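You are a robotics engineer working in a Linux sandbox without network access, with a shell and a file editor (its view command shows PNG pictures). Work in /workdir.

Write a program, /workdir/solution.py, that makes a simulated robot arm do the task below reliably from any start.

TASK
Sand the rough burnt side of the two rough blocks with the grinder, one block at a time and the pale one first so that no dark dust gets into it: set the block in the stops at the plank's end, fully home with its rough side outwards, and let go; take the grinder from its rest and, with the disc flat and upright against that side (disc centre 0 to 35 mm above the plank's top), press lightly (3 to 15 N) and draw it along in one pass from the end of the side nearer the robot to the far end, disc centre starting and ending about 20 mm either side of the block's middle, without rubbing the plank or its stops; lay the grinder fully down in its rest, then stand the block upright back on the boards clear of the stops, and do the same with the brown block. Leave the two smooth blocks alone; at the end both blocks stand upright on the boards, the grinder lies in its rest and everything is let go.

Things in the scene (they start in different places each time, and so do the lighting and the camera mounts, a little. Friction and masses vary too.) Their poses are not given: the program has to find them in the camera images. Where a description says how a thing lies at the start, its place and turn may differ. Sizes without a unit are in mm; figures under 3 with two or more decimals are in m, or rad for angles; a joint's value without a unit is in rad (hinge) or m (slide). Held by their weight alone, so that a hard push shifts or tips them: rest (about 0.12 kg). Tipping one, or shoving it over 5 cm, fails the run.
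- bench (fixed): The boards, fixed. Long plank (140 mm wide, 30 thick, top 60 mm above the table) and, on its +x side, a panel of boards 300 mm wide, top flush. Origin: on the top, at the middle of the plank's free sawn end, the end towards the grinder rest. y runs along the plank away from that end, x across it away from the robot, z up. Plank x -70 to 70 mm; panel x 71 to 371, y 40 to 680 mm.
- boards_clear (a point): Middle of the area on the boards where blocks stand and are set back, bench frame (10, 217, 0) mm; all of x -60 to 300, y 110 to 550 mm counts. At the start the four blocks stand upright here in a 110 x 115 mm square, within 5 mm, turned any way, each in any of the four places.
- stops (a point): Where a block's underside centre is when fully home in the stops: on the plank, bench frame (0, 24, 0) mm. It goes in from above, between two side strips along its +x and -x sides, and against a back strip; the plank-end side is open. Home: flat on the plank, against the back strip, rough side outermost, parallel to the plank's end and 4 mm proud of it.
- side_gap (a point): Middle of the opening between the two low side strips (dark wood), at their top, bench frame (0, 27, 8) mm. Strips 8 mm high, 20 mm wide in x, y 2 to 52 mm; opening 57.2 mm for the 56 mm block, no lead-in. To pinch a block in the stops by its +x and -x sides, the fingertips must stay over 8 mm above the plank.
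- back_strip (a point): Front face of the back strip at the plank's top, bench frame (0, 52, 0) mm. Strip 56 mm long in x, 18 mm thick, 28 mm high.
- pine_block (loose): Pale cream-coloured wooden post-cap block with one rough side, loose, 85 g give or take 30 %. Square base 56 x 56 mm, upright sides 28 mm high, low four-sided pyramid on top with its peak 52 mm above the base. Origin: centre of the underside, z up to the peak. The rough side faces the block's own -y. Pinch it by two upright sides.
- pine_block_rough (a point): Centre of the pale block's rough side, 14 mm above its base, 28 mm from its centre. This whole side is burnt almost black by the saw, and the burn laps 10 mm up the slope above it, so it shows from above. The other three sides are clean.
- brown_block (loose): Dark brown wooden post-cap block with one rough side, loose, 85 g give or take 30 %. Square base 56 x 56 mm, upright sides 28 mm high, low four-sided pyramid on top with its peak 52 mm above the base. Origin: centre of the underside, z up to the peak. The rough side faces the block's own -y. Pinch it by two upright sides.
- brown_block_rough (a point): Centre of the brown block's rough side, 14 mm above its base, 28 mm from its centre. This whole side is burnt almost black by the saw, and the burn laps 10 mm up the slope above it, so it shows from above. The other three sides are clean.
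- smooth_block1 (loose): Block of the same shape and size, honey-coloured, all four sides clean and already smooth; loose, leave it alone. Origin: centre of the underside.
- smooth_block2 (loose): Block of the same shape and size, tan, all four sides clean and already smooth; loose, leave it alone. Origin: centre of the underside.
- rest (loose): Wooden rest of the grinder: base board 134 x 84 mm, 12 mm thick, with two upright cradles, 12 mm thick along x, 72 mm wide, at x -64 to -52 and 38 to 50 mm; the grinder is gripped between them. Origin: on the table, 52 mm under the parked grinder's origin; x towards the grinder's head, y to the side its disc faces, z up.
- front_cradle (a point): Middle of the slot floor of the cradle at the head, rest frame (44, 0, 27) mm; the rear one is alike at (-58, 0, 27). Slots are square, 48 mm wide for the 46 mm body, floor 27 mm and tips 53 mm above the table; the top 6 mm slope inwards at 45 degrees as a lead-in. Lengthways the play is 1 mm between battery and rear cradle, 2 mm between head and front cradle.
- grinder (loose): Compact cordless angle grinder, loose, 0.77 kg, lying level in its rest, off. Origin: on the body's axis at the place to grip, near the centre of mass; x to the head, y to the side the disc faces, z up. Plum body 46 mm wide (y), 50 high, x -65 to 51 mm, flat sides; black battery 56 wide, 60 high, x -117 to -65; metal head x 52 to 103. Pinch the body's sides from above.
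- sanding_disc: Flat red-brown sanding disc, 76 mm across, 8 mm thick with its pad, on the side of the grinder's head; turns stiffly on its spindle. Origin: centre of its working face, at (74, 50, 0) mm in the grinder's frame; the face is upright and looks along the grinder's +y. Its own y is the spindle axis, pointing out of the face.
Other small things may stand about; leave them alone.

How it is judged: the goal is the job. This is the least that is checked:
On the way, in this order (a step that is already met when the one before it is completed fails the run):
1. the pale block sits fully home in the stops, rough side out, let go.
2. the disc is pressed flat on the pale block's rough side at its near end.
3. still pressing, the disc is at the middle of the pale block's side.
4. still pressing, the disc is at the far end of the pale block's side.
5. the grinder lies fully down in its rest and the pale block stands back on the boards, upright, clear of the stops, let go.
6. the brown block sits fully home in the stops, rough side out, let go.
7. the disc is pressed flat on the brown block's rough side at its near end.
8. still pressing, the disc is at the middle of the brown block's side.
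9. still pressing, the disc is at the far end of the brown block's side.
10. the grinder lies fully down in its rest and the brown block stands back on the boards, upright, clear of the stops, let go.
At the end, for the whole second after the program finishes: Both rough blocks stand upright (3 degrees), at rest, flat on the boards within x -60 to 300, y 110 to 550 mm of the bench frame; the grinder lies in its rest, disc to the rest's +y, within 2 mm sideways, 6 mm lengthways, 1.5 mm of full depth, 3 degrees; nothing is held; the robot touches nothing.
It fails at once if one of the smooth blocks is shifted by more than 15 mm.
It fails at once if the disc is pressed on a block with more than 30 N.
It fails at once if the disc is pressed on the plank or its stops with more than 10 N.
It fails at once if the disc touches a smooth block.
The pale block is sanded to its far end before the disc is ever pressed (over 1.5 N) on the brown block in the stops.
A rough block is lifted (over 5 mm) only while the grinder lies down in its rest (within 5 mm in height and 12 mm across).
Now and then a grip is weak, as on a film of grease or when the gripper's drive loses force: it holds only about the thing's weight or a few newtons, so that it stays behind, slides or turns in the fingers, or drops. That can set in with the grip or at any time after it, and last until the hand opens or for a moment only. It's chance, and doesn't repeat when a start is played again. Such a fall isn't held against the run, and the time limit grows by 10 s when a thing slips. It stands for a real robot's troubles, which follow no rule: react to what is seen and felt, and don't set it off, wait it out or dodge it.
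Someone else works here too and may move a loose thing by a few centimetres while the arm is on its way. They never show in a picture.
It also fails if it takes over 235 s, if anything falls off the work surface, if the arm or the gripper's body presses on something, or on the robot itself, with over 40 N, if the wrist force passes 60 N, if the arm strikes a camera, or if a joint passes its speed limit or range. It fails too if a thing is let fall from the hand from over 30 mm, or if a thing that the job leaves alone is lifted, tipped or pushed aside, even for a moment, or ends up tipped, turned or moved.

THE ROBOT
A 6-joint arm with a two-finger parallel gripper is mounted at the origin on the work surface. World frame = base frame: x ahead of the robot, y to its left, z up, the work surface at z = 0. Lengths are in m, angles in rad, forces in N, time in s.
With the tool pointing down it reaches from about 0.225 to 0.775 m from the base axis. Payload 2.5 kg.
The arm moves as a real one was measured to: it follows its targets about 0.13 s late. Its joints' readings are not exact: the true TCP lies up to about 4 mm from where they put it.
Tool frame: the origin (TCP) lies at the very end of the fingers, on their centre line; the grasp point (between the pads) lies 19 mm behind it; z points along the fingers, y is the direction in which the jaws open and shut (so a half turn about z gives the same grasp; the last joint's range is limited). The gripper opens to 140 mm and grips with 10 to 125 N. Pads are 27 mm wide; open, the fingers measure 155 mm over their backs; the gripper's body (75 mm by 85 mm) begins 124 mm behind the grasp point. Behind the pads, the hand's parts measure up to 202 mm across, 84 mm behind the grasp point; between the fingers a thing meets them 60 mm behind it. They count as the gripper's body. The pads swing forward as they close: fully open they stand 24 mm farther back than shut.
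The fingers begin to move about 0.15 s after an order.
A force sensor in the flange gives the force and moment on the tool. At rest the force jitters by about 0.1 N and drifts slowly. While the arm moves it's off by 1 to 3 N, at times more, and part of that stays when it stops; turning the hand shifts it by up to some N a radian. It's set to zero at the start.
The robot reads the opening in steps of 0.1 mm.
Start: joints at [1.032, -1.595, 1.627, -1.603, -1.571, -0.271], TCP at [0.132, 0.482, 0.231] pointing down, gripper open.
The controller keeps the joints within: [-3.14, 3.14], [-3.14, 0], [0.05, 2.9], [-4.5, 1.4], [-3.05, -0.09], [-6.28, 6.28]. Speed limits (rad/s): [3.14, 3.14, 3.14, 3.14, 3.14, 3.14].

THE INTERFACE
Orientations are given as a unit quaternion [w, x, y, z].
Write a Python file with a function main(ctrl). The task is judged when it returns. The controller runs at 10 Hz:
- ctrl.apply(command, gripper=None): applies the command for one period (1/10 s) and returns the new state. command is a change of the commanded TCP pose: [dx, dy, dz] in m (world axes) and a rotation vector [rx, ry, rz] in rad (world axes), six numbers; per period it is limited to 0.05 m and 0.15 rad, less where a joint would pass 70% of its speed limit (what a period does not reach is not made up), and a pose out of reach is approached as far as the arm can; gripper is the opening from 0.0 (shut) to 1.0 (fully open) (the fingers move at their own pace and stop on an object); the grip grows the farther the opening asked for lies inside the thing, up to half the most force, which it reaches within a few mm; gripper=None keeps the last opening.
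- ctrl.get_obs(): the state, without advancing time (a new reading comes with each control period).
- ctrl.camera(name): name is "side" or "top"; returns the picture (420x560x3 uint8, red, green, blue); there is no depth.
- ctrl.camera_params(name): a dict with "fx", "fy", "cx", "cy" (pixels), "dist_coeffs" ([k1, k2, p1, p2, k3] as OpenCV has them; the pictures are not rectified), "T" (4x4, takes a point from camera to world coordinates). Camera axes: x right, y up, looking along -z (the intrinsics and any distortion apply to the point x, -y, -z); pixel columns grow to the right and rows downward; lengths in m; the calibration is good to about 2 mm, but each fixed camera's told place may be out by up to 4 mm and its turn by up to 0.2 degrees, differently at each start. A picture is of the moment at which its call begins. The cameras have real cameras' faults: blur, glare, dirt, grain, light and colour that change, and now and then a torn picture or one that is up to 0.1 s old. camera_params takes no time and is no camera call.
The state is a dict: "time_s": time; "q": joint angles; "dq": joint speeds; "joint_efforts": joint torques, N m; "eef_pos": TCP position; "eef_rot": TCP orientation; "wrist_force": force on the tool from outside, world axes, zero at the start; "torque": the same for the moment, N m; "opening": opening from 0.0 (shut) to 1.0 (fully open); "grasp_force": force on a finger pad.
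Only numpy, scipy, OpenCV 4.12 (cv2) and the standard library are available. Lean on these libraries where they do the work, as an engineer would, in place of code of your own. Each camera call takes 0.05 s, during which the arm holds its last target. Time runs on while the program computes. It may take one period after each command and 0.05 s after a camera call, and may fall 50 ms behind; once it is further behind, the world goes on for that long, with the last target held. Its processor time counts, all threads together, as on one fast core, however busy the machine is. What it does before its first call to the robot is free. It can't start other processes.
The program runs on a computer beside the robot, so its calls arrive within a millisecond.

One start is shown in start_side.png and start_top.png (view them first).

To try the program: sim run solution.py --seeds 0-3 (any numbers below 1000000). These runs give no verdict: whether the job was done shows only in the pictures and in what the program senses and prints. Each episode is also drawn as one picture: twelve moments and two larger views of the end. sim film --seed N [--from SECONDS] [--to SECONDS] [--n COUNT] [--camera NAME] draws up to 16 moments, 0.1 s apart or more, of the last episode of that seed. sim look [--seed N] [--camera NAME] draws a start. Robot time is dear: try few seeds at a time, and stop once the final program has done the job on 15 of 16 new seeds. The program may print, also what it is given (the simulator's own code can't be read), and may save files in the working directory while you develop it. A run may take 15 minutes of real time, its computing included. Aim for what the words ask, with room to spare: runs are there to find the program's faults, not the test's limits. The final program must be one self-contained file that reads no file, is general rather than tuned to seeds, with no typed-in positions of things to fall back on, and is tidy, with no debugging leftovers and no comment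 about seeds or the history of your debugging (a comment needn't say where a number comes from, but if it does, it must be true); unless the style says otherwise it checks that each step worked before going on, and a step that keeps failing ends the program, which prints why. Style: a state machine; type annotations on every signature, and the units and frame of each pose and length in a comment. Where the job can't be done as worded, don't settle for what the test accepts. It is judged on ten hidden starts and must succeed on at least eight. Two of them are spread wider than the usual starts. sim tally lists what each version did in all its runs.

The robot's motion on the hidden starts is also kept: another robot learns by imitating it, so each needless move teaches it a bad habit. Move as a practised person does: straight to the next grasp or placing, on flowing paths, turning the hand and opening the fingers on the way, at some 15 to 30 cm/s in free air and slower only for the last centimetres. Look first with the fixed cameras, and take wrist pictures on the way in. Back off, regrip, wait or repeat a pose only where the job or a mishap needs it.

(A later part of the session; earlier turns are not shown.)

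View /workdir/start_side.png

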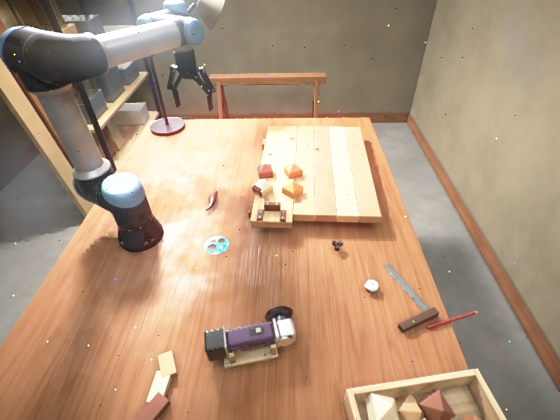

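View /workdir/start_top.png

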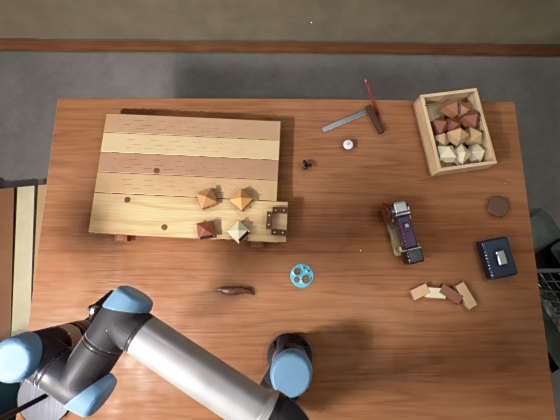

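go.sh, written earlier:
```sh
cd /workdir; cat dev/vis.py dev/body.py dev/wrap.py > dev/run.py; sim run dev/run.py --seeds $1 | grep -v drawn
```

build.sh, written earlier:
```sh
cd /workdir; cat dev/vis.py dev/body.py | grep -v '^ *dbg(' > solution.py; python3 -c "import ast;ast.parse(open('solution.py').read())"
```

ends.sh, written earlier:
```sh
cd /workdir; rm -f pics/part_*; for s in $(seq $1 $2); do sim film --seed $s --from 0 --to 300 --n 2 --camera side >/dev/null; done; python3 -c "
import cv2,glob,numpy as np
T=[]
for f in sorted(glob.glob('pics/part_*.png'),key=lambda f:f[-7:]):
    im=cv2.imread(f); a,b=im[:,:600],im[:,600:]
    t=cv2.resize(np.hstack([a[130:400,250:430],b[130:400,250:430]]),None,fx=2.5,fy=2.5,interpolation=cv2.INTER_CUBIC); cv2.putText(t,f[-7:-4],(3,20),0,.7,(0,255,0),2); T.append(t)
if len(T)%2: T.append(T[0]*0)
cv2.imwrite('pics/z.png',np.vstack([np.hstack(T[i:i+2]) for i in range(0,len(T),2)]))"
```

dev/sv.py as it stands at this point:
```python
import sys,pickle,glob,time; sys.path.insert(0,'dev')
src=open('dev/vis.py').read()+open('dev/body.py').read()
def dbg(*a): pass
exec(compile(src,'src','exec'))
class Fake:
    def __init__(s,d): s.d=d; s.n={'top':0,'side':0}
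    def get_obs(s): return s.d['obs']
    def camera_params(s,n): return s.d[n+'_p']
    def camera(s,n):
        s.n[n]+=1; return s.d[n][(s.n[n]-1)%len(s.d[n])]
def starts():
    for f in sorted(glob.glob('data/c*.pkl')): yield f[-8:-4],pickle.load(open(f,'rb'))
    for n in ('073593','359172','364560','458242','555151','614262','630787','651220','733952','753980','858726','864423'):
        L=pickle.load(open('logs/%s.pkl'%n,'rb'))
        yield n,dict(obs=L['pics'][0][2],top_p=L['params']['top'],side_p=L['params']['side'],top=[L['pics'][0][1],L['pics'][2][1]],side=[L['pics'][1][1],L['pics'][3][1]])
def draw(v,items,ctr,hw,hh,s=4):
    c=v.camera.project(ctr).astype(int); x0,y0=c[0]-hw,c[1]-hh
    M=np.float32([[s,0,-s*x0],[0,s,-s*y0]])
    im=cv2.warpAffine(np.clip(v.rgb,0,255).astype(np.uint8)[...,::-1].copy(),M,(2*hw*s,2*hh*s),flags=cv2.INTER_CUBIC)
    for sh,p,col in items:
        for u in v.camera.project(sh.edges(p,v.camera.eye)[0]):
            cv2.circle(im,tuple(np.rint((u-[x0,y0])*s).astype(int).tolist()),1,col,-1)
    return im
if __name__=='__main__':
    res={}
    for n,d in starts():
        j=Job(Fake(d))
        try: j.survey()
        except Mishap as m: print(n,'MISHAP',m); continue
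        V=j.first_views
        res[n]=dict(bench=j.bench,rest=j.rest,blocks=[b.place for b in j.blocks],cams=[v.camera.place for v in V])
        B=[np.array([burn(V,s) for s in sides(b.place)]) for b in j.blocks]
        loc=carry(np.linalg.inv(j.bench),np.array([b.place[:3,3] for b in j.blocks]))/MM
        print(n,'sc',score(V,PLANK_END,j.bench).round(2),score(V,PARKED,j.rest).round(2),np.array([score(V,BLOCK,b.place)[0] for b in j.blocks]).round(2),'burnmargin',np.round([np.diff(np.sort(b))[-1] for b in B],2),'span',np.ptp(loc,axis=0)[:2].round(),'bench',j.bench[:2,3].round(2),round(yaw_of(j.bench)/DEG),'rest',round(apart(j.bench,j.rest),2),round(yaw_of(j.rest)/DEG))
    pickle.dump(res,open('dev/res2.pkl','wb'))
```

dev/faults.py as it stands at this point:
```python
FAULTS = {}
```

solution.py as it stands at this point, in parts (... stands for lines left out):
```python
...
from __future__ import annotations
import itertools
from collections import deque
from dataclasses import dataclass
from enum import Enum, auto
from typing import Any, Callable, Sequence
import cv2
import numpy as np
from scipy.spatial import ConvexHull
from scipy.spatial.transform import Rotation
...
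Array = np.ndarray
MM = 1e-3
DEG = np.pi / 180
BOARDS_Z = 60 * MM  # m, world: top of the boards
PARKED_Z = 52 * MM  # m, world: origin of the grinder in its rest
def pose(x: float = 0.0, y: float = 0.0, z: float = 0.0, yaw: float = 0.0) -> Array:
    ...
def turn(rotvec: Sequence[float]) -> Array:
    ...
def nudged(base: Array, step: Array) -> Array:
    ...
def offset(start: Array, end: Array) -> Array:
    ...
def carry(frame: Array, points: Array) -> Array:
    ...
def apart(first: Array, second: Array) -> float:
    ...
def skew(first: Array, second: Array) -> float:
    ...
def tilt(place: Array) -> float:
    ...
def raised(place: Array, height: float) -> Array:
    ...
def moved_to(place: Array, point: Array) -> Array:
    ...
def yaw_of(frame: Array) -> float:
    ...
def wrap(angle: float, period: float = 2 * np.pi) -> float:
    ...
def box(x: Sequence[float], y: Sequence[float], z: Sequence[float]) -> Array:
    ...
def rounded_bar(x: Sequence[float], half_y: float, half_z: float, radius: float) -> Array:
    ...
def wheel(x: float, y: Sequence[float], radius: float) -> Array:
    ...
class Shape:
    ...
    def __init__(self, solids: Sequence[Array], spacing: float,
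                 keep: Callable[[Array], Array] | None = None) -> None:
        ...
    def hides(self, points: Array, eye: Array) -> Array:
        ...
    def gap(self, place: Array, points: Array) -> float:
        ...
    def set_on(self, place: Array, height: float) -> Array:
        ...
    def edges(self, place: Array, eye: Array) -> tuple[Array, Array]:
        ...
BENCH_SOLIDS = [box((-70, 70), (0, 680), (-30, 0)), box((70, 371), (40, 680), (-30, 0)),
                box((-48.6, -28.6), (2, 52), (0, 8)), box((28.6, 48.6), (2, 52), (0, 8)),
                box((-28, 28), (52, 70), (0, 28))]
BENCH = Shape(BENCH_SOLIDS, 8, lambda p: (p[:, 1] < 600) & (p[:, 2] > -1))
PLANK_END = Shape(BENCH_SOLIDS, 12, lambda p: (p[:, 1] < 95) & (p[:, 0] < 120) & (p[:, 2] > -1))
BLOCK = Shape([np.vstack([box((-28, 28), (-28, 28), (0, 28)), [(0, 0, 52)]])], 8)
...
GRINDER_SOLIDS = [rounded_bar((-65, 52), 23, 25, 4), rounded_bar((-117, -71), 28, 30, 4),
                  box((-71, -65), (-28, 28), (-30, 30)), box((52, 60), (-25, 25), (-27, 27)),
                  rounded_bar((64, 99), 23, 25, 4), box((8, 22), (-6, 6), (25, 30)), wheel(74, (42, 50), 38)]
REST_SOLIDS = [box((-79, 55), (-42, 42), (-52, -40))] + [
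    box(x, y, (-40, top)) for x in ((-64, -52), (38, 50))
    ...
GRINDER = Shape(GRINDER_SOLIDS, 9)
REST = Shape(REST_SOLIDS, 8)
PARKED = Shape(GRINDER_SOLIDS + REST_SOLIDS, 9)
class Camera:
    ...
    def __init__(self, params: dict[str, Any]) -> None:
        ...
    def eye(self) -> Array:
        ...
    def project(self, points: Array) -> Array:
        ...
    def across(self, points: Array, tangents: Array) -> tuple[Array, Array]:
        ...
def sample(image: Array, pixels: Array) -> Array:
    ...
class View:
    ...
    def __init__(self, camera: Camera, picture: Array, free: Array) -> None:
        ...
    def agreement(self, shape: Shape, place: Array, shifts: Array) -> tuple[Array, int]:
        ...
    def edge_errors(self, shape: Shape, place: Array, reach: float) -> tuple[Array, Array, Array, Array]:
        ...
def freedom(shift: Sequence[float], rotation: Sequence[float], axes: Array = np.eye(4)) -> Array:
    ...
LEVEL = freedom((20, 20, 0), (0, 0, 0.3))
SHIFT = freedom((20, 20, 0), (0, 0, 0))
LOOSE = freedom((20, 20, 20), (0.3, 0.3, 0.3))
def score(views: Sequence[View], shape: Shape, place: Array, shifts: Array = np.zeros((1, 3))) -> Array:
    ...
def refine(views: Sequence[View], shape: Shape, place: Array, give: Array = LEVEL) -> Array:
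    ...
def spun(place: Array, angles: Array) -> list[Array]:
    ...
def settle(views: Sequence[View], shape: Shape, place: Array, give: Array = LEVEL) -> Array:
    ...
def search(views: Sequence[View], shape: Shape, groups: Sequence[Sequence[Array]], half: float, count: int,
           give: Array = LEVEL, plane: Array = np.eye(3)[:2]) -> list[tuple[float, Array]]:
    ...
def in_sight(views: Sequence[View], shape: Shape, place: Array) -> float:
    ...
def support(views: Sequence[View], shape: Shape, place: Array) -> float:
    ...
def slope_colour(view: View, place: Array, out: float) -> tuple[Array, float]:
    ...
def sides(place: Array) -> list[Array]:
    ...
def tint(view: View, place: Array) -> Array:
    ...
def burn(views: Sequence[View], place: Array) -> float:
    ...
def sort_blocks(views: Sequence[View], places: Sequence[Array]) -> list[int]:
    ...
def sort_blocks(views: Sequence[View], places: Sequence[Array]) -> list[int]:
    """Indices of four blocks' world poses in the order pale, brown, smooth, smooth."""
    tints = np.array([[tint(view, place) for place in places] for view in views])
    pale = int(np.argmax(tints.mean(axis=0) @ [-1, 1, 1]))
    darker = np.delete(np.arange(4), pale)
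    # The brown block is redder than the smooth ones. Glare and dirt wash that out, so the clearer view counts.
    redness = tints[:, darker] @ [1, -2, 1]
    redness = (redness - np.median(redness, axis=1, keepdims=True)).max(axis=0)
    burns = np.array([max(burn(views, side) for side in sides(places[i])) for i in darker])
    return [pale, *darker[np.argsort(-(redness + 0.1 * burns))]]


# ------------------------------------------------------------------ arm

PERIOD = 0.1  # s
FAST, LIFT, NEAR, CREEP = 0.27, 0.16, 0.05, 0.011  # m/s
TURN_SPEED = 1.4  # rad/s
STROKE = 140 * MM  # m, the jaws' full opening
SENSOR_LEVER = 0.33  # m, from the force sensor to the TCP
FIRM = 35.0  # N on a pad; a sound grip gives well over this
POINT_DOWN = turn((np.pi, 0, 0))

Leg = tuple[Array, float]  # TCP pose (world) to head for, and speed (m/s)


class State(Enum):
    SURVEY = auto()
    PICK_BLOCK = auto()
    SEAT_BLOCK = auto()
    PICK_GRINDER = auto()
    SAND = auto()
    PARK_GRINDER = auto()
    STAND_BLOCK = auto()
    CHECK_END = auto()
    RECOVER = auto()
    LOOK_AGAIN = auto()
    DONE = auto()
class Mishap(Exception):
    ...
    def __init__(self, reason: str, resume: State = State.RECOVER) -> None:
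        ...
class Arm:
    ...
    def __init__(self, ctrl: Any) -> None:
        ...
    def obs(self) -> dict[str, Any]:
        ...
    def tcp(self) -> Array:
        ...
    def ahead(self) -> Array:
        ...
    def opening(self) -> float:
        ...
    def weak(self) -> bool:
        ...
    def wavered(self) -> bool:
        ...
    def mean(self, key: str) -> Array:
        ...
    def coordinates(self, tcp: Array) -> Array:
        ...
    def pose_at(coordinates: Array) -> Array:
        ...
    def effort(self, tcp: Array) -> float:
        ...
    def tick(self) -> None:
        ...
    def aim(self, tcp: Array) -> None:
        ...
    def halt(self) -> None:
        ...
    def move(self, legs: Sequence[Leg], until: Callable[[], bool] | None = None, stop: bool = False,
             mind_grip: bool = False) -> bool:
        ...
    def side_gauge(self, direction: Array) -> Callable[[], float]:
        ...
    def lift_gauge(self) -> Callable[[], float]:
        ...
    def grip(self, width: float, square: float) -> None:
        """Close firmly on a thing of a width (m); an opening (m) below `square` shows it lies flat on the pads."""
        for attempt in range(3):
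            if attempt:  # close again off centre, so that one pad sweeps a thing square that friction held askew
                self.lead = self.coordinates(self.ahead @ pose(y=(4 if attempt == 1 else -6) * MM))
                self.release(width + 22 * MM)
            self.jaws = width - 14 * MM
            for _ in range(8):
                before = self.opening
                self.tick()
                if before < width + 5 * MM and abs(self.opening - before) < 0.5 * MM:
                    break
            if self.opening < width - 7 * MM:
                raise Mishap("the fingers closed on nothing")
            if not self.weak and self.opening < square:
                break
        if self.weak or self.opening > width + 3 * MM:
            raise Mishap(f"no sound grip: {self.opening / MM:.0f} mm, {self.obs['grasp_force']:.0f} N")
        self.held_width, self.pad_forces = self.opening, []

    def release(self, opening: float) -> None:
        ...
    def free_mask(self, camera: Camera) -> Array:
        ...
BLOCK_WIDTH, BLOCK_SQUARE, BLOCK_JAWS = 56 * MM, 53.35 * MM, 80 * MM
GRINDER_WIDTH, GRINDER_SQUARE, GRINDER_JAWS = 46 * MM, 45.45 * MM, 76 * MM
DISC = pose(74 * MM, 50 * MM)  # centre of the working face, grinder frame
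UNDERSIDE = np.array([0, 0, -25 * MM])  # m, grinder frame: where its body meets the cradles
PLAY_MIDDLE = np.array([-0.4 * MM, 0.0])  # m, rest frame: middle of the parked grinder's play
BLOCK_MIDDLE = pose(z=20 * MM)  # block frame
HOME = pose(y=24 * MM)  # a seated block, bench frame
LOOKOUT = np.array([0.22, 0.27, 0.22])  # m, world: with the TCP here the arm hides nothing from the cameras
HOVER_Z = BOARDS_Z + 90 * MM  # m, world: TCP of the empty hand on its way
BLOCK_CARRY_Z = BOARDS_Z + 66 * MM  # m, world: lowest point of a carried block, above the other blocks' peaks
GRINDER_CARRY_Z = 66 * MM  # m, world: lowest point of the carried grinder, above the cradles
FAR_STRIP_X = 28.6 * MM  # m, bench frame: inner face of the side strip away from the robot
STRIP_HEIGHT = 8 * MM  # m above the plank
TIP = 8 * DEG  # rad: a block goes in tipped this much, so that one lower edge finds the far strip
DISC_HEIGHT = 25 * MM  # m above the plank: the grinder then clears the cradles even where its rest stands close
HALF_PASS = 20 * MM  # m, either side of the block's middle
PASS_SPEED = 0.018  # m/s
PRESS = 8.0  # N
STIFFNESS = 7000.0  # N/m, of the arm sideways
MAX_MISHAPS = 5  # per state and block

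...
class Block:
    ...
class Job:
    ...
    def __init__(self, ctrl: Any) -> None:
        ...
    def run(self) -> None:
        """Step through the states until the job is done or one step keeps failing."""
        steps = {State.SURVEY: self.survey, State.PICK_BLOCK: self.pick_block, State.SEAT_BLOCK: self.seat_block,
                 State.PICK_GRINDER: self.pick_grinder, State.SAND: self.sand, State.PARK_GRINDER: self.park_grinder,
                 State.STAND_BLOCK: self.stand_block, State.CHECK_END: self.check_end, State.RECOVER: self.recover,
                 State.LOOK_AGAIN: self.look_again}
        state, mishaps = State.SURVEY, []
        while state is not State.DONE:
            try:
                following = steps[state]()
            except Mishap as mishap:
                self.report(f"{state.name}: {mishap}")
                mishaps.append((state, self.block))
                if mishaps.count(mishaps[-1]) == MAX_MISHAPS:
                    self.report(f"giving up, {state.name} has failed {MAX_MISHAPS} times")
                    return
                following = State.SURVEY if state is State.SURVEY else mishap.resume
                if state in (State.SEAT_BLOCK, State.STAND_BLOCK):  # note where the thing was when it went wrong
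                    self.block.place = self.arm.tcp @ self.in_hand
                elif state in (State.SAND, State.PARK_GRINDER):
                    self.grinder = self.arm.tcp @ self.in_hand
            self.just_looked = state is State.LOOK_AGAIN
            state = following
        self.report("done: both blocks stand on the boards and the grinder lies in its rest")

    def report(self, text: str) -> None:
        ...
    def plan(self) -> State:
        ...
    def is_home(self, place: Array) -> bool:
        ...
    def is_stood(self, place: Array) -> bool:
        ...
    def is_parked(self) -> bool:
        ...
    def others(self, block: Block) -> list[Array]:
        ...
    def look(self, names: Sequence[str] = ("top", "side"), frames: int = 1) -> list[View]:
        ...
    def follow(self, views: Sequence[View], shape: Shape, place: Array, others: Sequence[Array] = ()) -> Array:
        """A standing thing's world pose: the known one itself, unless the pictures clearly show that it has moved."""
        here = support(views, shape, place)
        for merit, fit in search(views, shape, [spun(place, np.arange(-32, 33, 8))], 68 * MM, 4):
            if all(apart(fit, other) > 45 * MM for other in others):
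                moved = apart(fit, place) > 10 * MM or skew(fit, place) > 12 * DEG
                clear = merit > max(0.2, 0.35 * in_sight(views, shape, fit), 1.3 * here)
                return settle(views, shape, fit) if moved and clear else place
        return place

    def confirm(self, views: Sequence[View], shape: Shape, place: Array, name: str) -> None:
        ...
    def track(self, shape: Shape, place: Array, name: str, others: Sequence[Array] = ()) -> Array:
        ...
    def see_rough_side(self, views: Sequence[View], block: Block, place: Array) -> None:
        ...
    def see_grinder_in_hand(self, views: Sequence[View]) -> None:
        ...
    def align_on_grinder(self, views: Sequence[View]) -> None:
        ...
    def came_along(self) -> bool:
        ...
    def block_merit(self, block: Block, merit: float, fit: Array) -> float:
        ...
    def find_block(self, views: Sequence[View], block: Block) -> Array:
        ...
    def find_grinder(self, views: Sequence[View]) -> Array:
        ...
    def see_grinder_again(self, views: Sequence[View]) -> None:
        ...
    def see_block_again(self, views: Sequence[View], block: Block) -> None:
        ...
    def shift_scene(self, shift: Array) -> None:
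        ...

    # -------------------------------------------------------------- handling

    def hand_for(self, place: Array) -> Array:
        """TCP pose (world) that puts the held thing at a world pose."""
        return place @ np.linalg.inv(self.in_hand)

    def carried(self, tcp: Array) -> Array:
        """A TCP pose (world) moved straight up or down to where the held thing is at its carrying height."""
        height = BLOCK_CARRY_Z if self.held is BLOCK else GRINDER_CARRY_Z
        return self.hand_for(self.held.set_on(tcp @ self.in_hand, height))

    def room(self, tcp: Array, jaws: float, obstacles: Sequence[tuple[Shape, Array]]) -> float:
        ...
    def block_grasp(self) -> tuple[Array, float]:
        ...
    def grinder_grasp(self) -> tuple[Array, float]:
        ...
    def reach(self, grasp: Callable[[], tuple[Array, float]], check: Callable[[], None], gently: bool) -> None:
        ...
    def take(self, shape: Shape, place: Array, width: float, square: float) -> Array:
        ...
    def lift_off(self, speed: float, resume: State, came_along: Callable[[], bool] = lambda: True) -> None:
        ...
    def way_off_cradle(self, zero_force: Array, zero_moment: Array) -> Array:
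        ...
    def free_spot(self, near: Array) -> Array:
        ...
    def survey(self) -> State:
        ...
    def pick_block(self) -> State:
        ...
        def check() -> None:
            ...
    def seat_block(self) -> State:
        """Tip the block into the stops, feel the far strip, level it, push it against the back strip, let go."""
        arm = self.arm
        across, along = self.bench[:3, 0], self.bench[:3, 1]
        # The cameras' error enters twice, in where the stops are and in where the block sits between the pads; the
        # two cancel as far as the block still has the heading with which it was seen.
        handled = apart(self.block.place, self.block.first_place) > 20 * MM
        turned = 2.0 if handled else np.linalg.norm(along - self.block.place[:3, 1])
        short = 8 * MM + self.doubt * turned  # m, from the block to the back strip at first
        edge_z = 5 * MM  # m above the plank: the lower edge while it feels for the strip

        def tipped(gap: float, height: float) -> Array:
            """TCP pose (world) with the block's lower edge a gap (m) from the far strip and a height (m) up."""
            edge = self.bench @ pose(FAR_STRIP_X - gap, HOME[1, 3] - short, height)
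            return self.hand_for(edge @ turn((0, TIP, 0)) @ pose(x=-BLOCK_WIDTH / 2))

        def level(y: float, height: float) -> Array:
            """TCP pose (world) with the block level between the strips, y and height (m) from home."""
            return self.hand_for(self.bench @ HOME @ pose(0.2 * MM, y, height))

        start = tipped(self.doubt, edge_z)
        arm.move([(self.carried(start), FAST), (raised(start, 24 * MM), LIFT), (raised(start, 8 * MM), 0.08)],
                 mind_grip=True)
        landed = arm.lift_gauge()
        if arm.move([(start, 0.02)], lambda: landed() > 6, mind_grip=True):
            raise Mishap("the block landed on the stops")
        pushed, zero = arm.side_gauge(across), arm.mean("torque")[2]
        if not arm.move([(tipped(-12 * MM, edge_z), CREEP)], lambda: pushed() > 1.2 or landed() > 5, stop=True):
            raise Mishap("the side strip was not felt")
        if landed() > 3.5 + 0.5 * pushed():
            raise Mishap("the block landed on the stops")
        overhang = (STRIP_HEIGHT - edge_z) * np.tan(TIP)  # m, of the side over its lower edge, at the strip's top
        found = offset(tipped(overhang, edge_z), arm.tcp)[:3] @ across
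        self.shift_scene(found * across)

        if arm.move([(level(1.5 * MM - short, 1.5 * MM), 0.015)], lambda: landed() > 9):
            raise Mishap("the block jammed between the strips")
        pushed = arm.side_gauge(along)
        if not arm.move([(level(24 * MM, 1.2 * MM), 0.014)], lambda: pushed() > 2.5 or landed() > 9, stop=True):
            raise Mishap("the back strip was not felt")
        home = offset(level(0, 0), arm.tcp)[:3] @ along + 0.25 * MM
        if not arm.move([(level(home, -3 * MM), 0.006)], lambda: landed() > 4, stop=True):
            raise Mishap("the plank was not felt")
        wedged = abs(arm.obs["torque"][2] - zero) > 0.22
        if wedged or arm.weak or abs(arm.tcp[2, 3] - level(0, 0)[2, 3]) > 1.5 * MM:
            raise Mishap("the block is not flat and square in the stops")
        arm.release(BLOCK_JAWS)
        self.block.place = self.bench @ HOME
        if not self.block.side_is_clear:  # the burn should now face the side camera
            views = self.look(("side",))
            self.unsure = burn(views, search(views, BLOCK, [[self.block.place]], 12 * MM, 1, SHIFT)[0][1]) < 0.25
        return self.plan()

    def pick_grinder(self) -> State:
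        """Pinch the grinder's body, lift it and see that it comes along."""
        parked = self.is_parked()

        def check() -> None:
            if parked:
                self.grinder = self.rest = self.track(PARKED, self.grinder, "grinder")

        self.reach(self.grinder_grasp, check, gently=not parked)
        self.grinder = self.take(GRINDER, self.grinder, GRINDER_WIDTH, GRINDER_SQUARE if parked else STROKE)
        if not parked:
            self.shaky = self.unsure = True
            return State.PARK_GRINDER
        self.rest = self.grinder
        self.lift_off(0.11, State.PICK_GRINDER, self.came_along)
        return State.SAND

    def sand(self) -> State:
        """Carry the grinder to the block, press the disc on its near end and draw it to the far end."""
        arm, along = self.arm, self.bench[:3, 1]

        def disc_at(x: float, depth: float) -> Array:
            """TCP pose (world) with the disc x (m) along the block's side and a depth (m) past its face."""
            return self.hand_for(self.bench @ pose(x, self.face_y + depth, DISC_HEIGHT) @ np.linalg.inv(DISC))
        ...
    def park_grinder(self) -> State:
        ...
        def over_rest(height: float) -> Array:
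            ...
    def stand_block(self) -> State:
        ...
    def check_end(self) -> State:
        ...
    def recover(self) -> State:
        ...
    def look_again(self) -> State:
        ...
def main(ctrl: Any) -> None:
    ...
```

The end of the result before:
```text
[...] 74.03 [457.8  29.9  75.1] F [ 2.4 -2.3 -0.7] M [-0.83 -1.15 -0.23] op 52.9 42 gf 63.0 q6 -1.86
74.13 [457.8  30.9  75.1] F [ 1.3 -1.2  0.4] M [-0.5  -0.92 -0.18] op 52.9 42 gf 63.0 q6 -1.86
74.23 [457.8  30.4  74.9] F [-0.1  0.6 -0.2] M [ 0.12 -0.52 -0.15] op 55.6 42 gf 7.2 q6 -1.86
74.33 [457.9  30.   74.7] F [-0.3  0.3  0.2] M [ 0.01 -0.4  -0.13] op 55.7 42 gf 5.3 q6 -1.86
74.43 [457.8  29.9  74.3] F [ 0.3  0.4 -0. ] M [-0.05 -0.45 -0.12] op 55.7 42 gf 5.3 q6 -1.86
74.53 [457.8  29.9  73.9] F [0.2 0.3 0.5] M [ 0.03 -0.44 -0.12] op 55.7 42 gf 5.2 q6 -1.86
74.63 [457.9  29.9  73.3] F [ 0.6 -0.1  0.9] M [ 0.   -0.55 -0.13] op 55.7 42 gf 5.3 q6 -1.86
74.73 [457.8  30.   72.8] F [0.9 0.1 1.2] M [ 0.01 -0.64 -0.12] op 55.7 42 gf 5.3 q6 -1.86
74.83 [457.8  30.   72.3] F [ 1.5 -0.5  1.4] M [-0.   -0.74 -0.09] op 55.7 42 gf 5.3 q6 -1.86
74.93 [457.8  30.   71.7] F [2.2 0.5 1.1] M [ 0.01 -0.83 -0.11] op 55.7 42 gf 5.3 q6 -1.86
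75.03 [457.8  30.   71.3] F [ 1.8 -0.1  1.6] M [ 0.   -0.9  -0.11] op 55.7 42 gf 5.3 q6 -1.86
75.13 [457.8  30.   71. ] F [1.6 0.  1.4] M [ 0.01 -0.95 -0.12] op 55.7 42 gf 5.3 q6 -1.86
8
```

```bash
cd /workdir && python3 - <<'E'
import pickle,glob,numpy as np
from scipy.spatial.transform import Rotation as R
for f in sorted(glob.glob('logs/*.pkl')):
    O=[o for o,_,_ in pickle.load(open(f,'rb'))['obs']]
    if not O: continue
    tl=np.degrees(np.arccos(-R.from_quat(np.roll([o['eef_rot'] for o in O],-1,1)).as_matrix()[:,2,2].clip(-1,1)))
    z=np.array([o['eef_pos'][2] for o in O]); g=np.array([o['grasp_force'] for o in O]); M=np.array([o['torque'] for o in O])
    out=[];i=0
    while i<len(O):
        if 7.5<tl[i]<8.5 and z[i]<.087 and g[i]>1:
            j=i
            while j<len(O)-1 and tl[j]>1: j+=1
            k=j
            while k<len(O)-1 and g[k]>1 and z[k]<.085 and abs(M[k,0]-M[j,0])<.83: k+=1
            d=-np.diff(M[j-3:k+1,0])/.33
            out.append('ptp%.1f g%d tw%.2f pre%.1f jump%.1f,%.1f'%(np.ptp(g[i:j]),g[j],np.abs(M[j:max(k,j+1),2]-M[j-5:j-1,2].mean()).max(),d[:-2].max(initial=0),d[-2],d[-1])); i=k+10
        i+=1
    print(f[5:11],' | '.join(out))
E
```

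```text
020209 ptp0.8 g63 tw0.00 pre0.0 jump-0.2,-0.5 | ptp0.2 g63 tw0.04 pre0.1 jump-0.0,10.0 | ptp0.1 g62 tw0.04 pre0.1 jump-0.0,4.9
052598 ptp0.1 g61 tw0.15 pre0.5 jump0.4,8.6 | ptp0.3 g63 tw0.03 pre0.1 jump0.0,3.1
073593 ptp41.9 g22 tw0.04 pre1.8 jump-0.0,6.3 | ptp0.4 g64 tw0.05 pre0.1 jump-0.7,-1.4 | ptp0.2 g63 tw0.02 pre0.1 jump-0.0,3.9
117191 ptp0.1 g63 tw0.04 pre0.3 jump0.4,5.4 | ptp0.2 g63 tw0.02 pre0.1 jump0.1,3.3 | ptp0.0 g62 tw0.00 pre0.0 jump0.5,0.1
148459 ptp0.2 g64 tw0.05 pre0.1 jump0.1,10.5 | ptp0.3 g62 tw0.17 pre4.5 jump1.7,-4.8
226129 ptp0.2 g63 tw0.03 pre0.1 jump-0.0,4.3 | ptp0.3 g62 tw0.05 pre0.1 jump-0.0,7.4
346453 ptp0.4 g62 tw0.04 pre0.1 jump0.6,10.5 | ptp0.2 g64 tw0.03 pre0.0 jump-0.0,3.6
359172 ptp0.3 g64 tw0.02 pre0.1 jump-0.0,8.3 | ptp0.1 g64 tw0.09 pre0.1 jump-0.1,3.0
364560 ptp0.1 g63 tw0.02 pre0.0 jump-0.0,8.2 | ptp0.1 g63 tw0.02 pre0.1 jump-0.0,4.1
458242 ptp0.3 g62 tw0.03 pre0.0 jump-0.0,5.1 | ptp0.2 g64 tw0.02 pre0.1 jump-0.1,3.9
555151 ptp0.3 g62 tw0.04 pre0.2 jump0.5,10.0 | ptp0.4 g62 tw0.05 pre0.1 jump-0.0,4.9
555845 ptp0.2 g62 tw0.06 pre0.2 jump0.7,8.5 | ptp0.2 g63 tw0.03 pre0.1 jump0.0,6.2
614262 
630787 ptp0.2 g62 tw0.04 pre0.1 jump-0.0,9.2 | ptp0.1 g64 tw0.03 pre0.0 jump-0.0,8.3
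651220 ptp0.3 g63 tw0.05 pre0.0 jump0.0,9.0 | ptp0.1 g64 tw0.02 pre0.1 jump0.0,9.7
703672 ptp0.3 g63 tw0.04 pre0.1 jump0.0,7.5 | ptp0.2 g62 tw0.14 pre0.3 jump0.4,1.8 | ptp0.2 g62 tw0.16 pre0.4 jump0.4,5.0 | ptp0.2 g62 tw0.18 pre0.5 jump0.4,0.4 | ptp0.2 g62 tw0.21 pre0.4 jump0.0,0.0 | ptp0.2 g62 tw0.14 pre0.4 jump0.4,4.0
733952 ptp0.1 g64 tw0.05 pre0.2 jump0.1,2.3 | ptp0.3 g63 tw0.02 pre0.0 jump-0.0,5.7
749179 ptp0.2 g63 tw0.02 pre0.1 jump0.0,4.7 | ptp0.2 g64 tw0.02 pre0.1 jump-0.0,8.7
753980 ptp0.2 g63 tw0.02 pre0.1 jump0.0,8.3 | ptp0.1 g63 tw0.03 pre0.1 jump0.0,8.3
782508 ptp0.4 g62 tw0.04 pre0.2 jump0.0,3.5 | ptp0.1 g62 tw0.05 pre0.3 jump-0.3,0.9 | ptp0.1 g63 tw0.02 pre0.1 jump-0.0,9.7
858726 
864423 ptp0.2 g64 tw0.03 pre0.1 jump-0.0,9.7 | ptp0.2 g62 tw0.02 pre0.0 jump-0.0,7.4
944080 ptp0.1 g63 tw0.07 pre0.2 jump0.0,2.8 | ptp0.2 g62 tw0.05 pre0.3 jump0.0,9.9
```

```bash
cd /workdir && cp dev/body.py dev/body_v14.py && python3 - <<'E'
b=open('dev/body.py').read()
def rep(o,n):
    global b
    assert b.count(o)==1,o
    b=b.replace(o,n)
rep("    SEAT_BLOCK = auto()\n","    SEAT_BLOCK = auto()\n    PUSH_HOME = auto()\n")
rep('''                 State.PICK_GRINDER: self.pick_grinder, State.SAND: self.sand, State.PARK_GRINDER: self.park_grinder,
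                 State.STAND_BLOCK: self.stand_block, State.CHECK_END: self.check_end, State.RECOVER: self.recover,
                 State.LOOK_AGAIN: self.look_again}''','''                 State.PUSH_HOME: self.push_home, State.PICK_GRINDER: self.pick_grinder, State.SAND: self.sand,
                 State.PARK_GRINDER: self.park_grinder, State.STAND_BLOCK: self.stand_block,
                 State.CHECK_END: self.check_end, State.RECOVER: self.recover, State.LOOK_AGAIN: self.look_again}''')
rep('''                if state in (State.SEAT_BLOCK, State.STAND_BLOCK):  # note where the thing was when it went wrong
''','''                # Note where the held thing was when it went wrong.
                if state in (State.SEAT_BLOCK, State.PUSH_HOME, State.STAND_BLOCK):
''')
rep('''            if attempt:  # close again off centre, so that one pad sweeps a thing square that friction held askew
                self.lead = self.coordinates(self.ahead @ pose(y=(4 if attempt == 1 else -6) * MM))
                self.release(width + 22 * MM)
''','''            if attempt:
                if not self.weak:  # close again off centre, so that one pad sweeps square what friction held askew
                    self.lead = self.coordinates(self.ahead @ pose(y=(4 if attempt == 1 else -6) * MM))
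                self.release(width + 22 * MM)
''')
rep('''    def carried(self, tcp''','''    def between_strips(self, y: float, height: float) -> Array:
        """TCP pose (world) with the held block level between the side strips, y and height (m) from home."""
        return self.hand_for(self.bench @ HOME @ pose(0.2 * MM, y, height))

    def carried(self, tcp''')
rep('''"""Tip the block into the stops, feel the far strip, level it, push it against the back strip, let go."""''','''"""Tip the block into the stops, feel the far strip, and level the block between the strips."""''')
rep('''        def level(y: float, height: float) -> Array:
            """TCP pose (world) with the block level between the strips, y and height (m) from home."""
            return self.hand_for(self.bench @ HOME @ pose(0.2 * MM, y, height))

''','')
rep('''        pushed, zero = arm.side_gauge(across), arm.mean("torque")[2]
        if not arm.move([(tipped(-12 * MM, edge_z), CREEP)], lambda: pushed() > 1.2 or landed() > 5, stop=True):
''','''        pushed = arm.side_gauge(across)
        arm.pad_forces.clear()  # touching changes them a little, too
        if not arm.move([(tipped(-12 * MM, edge_z), CREEP)], lambda: pushed() > 1.2 or landed() > 5, stop=True,
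                        mind_grip=True):
''')
old=b[b.index("        self.shift_scene(found * across)\n"):b.index("        self.block.place = self.bench @ HOME\n")]
rep(old,'''        self.shift_scene(found * across)
        if arm.move([(self.between_strips(1.5 * MM - short, 1.5 * MM), 0.015)], lambda: landed() > 9, mind_grip=True):
            raise Mishap("the block jammed between the strips")
        return State.PUSH_HOME

    def push_home(self) -> State:
        """Slide the block against the back strip, set it on the plank and let go."""
        arm, along = self.arm, self.bench[:3, 1]
        pushed, landed, zero_twist = arm.side_gauge(along), arm.lift_gauge(), arm.mean("torque")[2]

        def travel(tcp: Array) -> float:
            """How far (m) past home along the plank a TCP pose (world) would put the block."""
            return float(offset(self.between_strips(0, 0), tcp)[:3] @ along)

        if arm.held_width is None:  # it was let go for a new grip
            self.take(BLOCK, self.bench @ HOME @ pose(y=travel(arm.ahead)), BLOCK_WIDTH, STROKE)
            if arm.opening > BLOCK_SQUARE + 0.5 * MM:
                raise Mishap("the block lies tilted on a strip")
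            arm.move([(self.between_strips(travel(arm.ahead) - 3 * MM, 1.2 * MM), 0.015)])
            landed = arm.lift_gauge() if False else landed
        met, before = False, np.inf
        for y in np.arange(travel(arm.ahead), 24 * MM, SLIDE_SPEED * PERIOD)[1:]:
            # A block that sits askew between the pads rubs on the strips and twists the hand: give way to that.
            twist = arm.obs["torque"][2] - zero_twist
            self.in_hand = self.in_hand @ pose(yaw=-0.03 * (twist - np.clip(twist, -0.07, 0.07)))
            arm.lead = arm.coordinates(self.between_strips(y, 1.2 * MM))
            arm.tick()
            met, before = pushed() > max(before + 1.5, 1.5), pushed()  # rubbing grows slowly, the back strip suddenly
            if met or arm.weak or pushed() > 8 or landed() > 9:
                break
        arm.halt()
        home = travel(arm.tcp) + 0.25 * MM
        dbg('back', met, round(home / MM, 1), round(pushed(), 1), round(twist, 2), round(wrap(yaw_of(arm.ahead) - yaw_of(self.bench), np.pi / 2) / DEG, 1))
        down = arm.move([(self.between_strips(home, -3 * MM), 0.006)], lambda: landed() > 4, stop=True)
        dbg('plank', down, off(self.between_strips(home, 0), arm.tcp), round(pushed(), 1), round(arm.obs["torque"][2] - zero_twist, 2))
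        height = arm.tcp[2, 3] - self.between_strips(0, 0)[2, 3]
        if height > 1.5 * MM:
            raise Mishap("the block sits on a strip")
        is_home = met and down and height > -1.5 * MM and not arm.weak
        arm.release(BLOCK_JAWS)
        if not is_home:
            arm.move([(self.between_strips(min(home, 0.0), 0), 0.03)], stop=True)
            raise Mishap("the block was not felt going home", State.PUSH_HOME)
''')
rep("            landed = arm.lift_gauge() if False else landed\n","")
rep("DISC_HEIGHT = ","SLIDE_SPEED = 0.014  # m/s, of a block between the strips\nDISC_HEIGHT = ")
open('dev/body.py','w').write(b)
E
cat > dev/faults.py <<'E'
FAULTS = {'226129': [('loosen','PUSH_HOME',1,5,14)]}
E
sh dev/go.sh 210,212 > dev/out.txt; grep -v -E "burn|printed|in hand|lift | pass |follow" dev/out.txt | cut -c1-150
```

```text
seed 210: ran (69.3 s, 0.9 s of it while the program computed)
  peaks (forces smoothed over 0.04 s; joint_speed as a share of its limit): {'wrist_N': 15.6, 'joint_speed': 0.52}
     SURVEY
     PICK_BLOCK
      4.4 SEAT_BLOCK
      8.1 strip 3.6 6.9 0.7
      8.7 PUSH_HOME
      10.1 back True 2.1 9.3 0.03 -0.0
      10.7 plank True [-0.6, 0.1, 0.2, -0.0, -0.1, 0.0] 2.1 -0.08
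      11.0 PICK_GRINDER
      15.1 SAND
      17.0 align 0.43 [-0.7, 2.4, -0.0, 0.0, 0.0, 0.0]
      18.6 face 4.9 3.6
     21.8 s  pale block sanded with 7.2 to 8.9 N
      21.8 PARK_GRINDER
      26.4 parked [-0.1, -0.0, 0.0, 0.0, -0.0, 0.0] 14.7
      26.6 PICK_BLOCK
      30.8 STAND_BLOCK
      33.1 stood [0.0, -0.1, -0.2, 0.0, 0.0, 0.0] 8.2
      33.4 PICK_BLOCK
      36.8 SEAT_BLOCK
      40.1 strip -0.0 3.4 0.0
      40.8 PUSH_HOME
      42.6 back True 10.9 8.4 -0.16 -0.1
      43.2 plank True [-0.6, 0.6, -0.2, -0.1, -0.1, -0.1] 1.8 -0.14
      43.5 PICK_GRINDER
      47.8 SAND
      50.5 face -0.4 2.6
     53.7 s  brown block sanded with 6.1 to 8.9 N
      53.7 PARK_GRINDER
      58.2 parked [-0.0, -0.0, -0.0, 0.0, -0.0, -0.0] 14.9
      58.5 PICK_BLOCK
     63.1 s  PICK_BLOCK: it slid between the pads as it was lifted
      63.1 PICK_BLOCK
      64.4 STAND_BLOCK
      66.7 stood [0.0, -0.1, -0.0, 0.0, 0.0, -0.0] 7.0
      67.0 CHECK_END
     67.9 s  done: both blocks stand on the boards and the grinder lies in its rest
    log 703672
seed 212: ran (68.38 s, 0.97 s of it while the program computed)
  peaks (forces smoothed over 0.04 s; joint_speed as a share of its limit): {'wrist_N': 12.53, 'joint_speed': 0.43}
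     SURVEY
     PICK_BLOCK
      5.0 SEAT_BLOCK
      8.3 strip 1.8 4.7 1.5
      8.9 PUSH_HOME
      9.3 >>> INJECT loosen 14
      9.5 back False -7.1 -0.2 -0.03 0.0
      10.5 plank False [0.0, 0.0, 2.7, 0.0, 0.0, 0.0] -0.2 -0.03
     11.4 s  PUSH_HOME: the block was not felt going home
      11.4 PUSH_HOME
      13.1 back True -0.1 6.1 -0.01 -0.0
      13.6 plank True [-0.5, 0.0, 0.0, -0.0, -0.1, 0.0] 1.0 0.04
      13.9 PICK_GRINDER
      18.0 SAND
      19.8 align 0.47 [0.3, -0.6, 0.0, 0.0, 0.0, 0.0]
      21.4 face 4.0 2.9
     24.6 s  pale block sanded with 7.8 to 8.5 N
      24.6 PARK_GRINDER
      29.0 parked [0.0, -0.1, -0.0, 0.0, -0.0, 0.0] 13.8
      29.3 PICK_BLOCK
      33.5 STAND_BLOCK
      35.7 stood [0.0, 0.1, -0.2, -0.0, 0.0, 0.0] 9.2
      36.0 PICK_BLOCK
      39.6 SEAT_BLOCK
      42.0 strip -0.1 4.9 1.2
      42.6 PUSH_HOME
      43.7 back True 1.5 7.8 -0.04 -0.0
      44.2 plank True [0.6, -0.1, -0.2, 0.0, 0.1, 0.0] 2.0 0.04
      44.5 PICK_GRINDER
      48.7 SAND
      51.5 face 0.2 6.3
     54.7 s  brown block sanded with 7.8 to 9.5 N
      54.7 PARK_GRINDER
      59.0 parked [0.0, 0.1, 0.1, -0.0, 0.0, 0.0] 15.4
      59.3 PICK_BLOCK
      63.5 STAND_BLOCK
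      65.8 stood [-0.0, -0.1, -0.1, 0.0, -0.0, 0.0] 9.0
      66.1 CHECK_END
     67.0 s  done: both blocks stand on the boards and the grinder lies in its rest
    log 226129
2 run
```

```bash
cd /workdir && python3 - <<'E'
b=open('dev/body.py').read()
def rep(o,n):
    global b
    assert b.count(o)==1,o
    b=b.replace(o,n)
rep('''        here = support(views, shape, place)
''','''        here, back_strip = support(views, shape, place), carry(self.bench, BACK_STRIP)
''')
rep('''            if all(apart(fit, other) > 45 * MM for other in others):
                moved''','''            if all(apart(fit, other) > 45 * MM for other in others) and shape.gap(fit, back_strip) > -8 * MM:
                moved''')
rep("STRIP_HEIGHT = ","BACK_STRIP = np.array([[0, 52, 14]]) * MM  # m, bench frame: middle of the back strip's front face\nSTRIP_HEIGHT = ")
open('dev/body.py','w').write(b)
E
echo 'FAULTS = {}' > dev/faults.py; sh dev/build.sh; awk 'length>120{print FILENAME": "FNR}' solution.py; grep -n "def push_home" -A45 solution.py;  sim run solution.py --seeds 220-223 | grep -v -E "printed|drawn"; sim tally | tail -1; sh dev/ends.sh 220 223
```

View /workdir/pics/z.png

```text
1099:    def push_home(self) -> State:
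1100-        """Slide the block against the back strip, set it on the plank and let go."""
1101-        arm, along = self.arm, self.bench[:3, 1]
1102-        pushed, landed, zero_twist = arm.side_gauge(along), arm.lift_gauge(), arm.mean("torque")[2]
1103-
1104-        def travel(tcp: Array) -> float:
1105-            """How far (m) past home along the plank a TCP pose (world) would put the block."""
1106-            return float(offset(self.between_strips(0, 0), tcp)[:3] @ along)
1107-
1108-        if arm.held_width is None:  # it was let go for a new grip
1109-            self.take(BLOCK, self.bench @ HOME @ pose(y=travel(arm.ahead)), BLOCK_WIDTH, STROKE)
1110-            if arm.opening > BLOCK_SQUARE + 0.5 * MM:
1111-                raise Mishap("the block lies tilted on a strip")
1112-            arm.move([(self.between_strips(travel(arm.ahead) - 3 * MM, 1.2 * MM), 0.015)])
1113-        met, before = False, np.inf
1114-        for y in np.arange(travel(arm.ahead), 24 * MM, SLIDE_SPEED * PERIOD)[1:]:
1115-            # A block that sits askew between the pads rubs on the strips and twists the hand: give way to that.
1116-            twist = arm.obs["torque"][2] - zero_twist
1117-            self.in_hand = self.in_hand @ pose(yaw=-0.03 * (twist - np.clip(twist, -0.07, 0.07)))
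1118-            arm.lead = arm.coordinates(self.between_strips(y, 1.2 * MM))
1119-            arm.tick()
1120-            met, before = pushed() > max(before + 1.5, 1.5), pushed()  # rubbing grows slowly, the back strip suddenly
1121-            if met or arm.weak or pushed() > 8 or landed() > 9:
1122-                break
1123-        arm.halt()
1124-        home = travel(arm.tcp) + 0.25 * MM
1125-        down = arm.move([(self.between_strips(home, -3 * MM), 0.006)], lambda: landed() > 4, stop=True)
1126-        height = arm.tcp[2, 3] - self.between_strips(0, 0)[2, 3]
1127-        if height > 1.5 * MM:
1128-            raise Mishap("the block sits on a strip")
1129-        is_home = met and down and height > -1.5 * MM and not arm.weak
1130-        arm.release(BLOCK_JAWS)
1131-        if not is_home:
1132-            arm.move([(self.between_strips(min(home, 0.0), 0), 0.03)], stop=True)
1133-            raise Mishap("the block was not felt going home", State.PUSH_HOME)
1134-        self.block.place = self.bench @ HOME
1135-        if not self.block.side_is_clear:  # the burn should now face the side camera
1136-            views = self.look(("side",))
1137-            self.unsure = burn(views, search(views, BLOCK, [[self.block.place]], 12 * MM, 1, SHIFT)[0][1]) < 0.25
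1138-        return self.plan()
1139-
1140-    def pick_grinder(self) -> State:
1141-        """Pinch the grinder's body, lift it and see that it comes along."""
1142-        parked = self.is_parked()
1143-
1144-        def check() -> None:
seed 220: ran (60.58 s, 0.97 s of it while the program computed)
  peaks (forces smoothed over 0.04 s; joint_speed as a share of its limit): {'wrist_N': 16.31, 'joint_speed': 0.34}
     21.2 s  pale block sanded with 7.9 to 9.6 N
     48.0 s  brown block sanded with 7.9 to 8.3 N
     59.2 s  done: both blocks stand on the boards and the grinder lies in its rest
seed 221: ran (59.43 s, 1.52 s of it while the program computed)
  peaks (forces smoothed over 0.04 s; joint_speed as a share of its limit): {'wrist_N': 13.5, 'joint_speed': 0.53}
     21.1 s  pale block sanded with 7.8 to 9.2 N
     47.1 s  brown block sanded with 7.8 to 8.4 N
     58.0 s  done: both blocks stand on the boards and the grinder lies in its rest
seed 222: ran (68.94 s, 1.64 s of it while the program computed)
  peaks (forces smoothed over 0.04 s; joint_speed as a share of its limit): {'wrist_N': 12.15, 'joint_speed': 0.41}
     22.8 s  pale block sanded with 7.6 to 8.4 N
     54.8 s  brown block sanded with 7.6 to 8.8 N
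     67.5 s  done: both blocks stand on the boards and the grinder lies in its rest
seed 223: ran (67.83 s, 4.92 s of it while the program computed)
  peaks (forces smoothed over 0.04 s; joint_speed as a share of its limit): {'wrist_N': 16.48, 'joint_speed': 0.61}
     21.9 s  pale block sanded with 7.3 to 8.3 N
     49.5 s  brown block sanded with 7.8 to 8.4 N
     66.4 s  done: both blocks stand on the boards and the grinder lies in its rest
4 run
version 17, solution.py as it stands: 4 runs, on seeds 220-223; peak wrist force 16 N, highest fall 0 mm, largest shift of a thing to be left alone 0 mm
```

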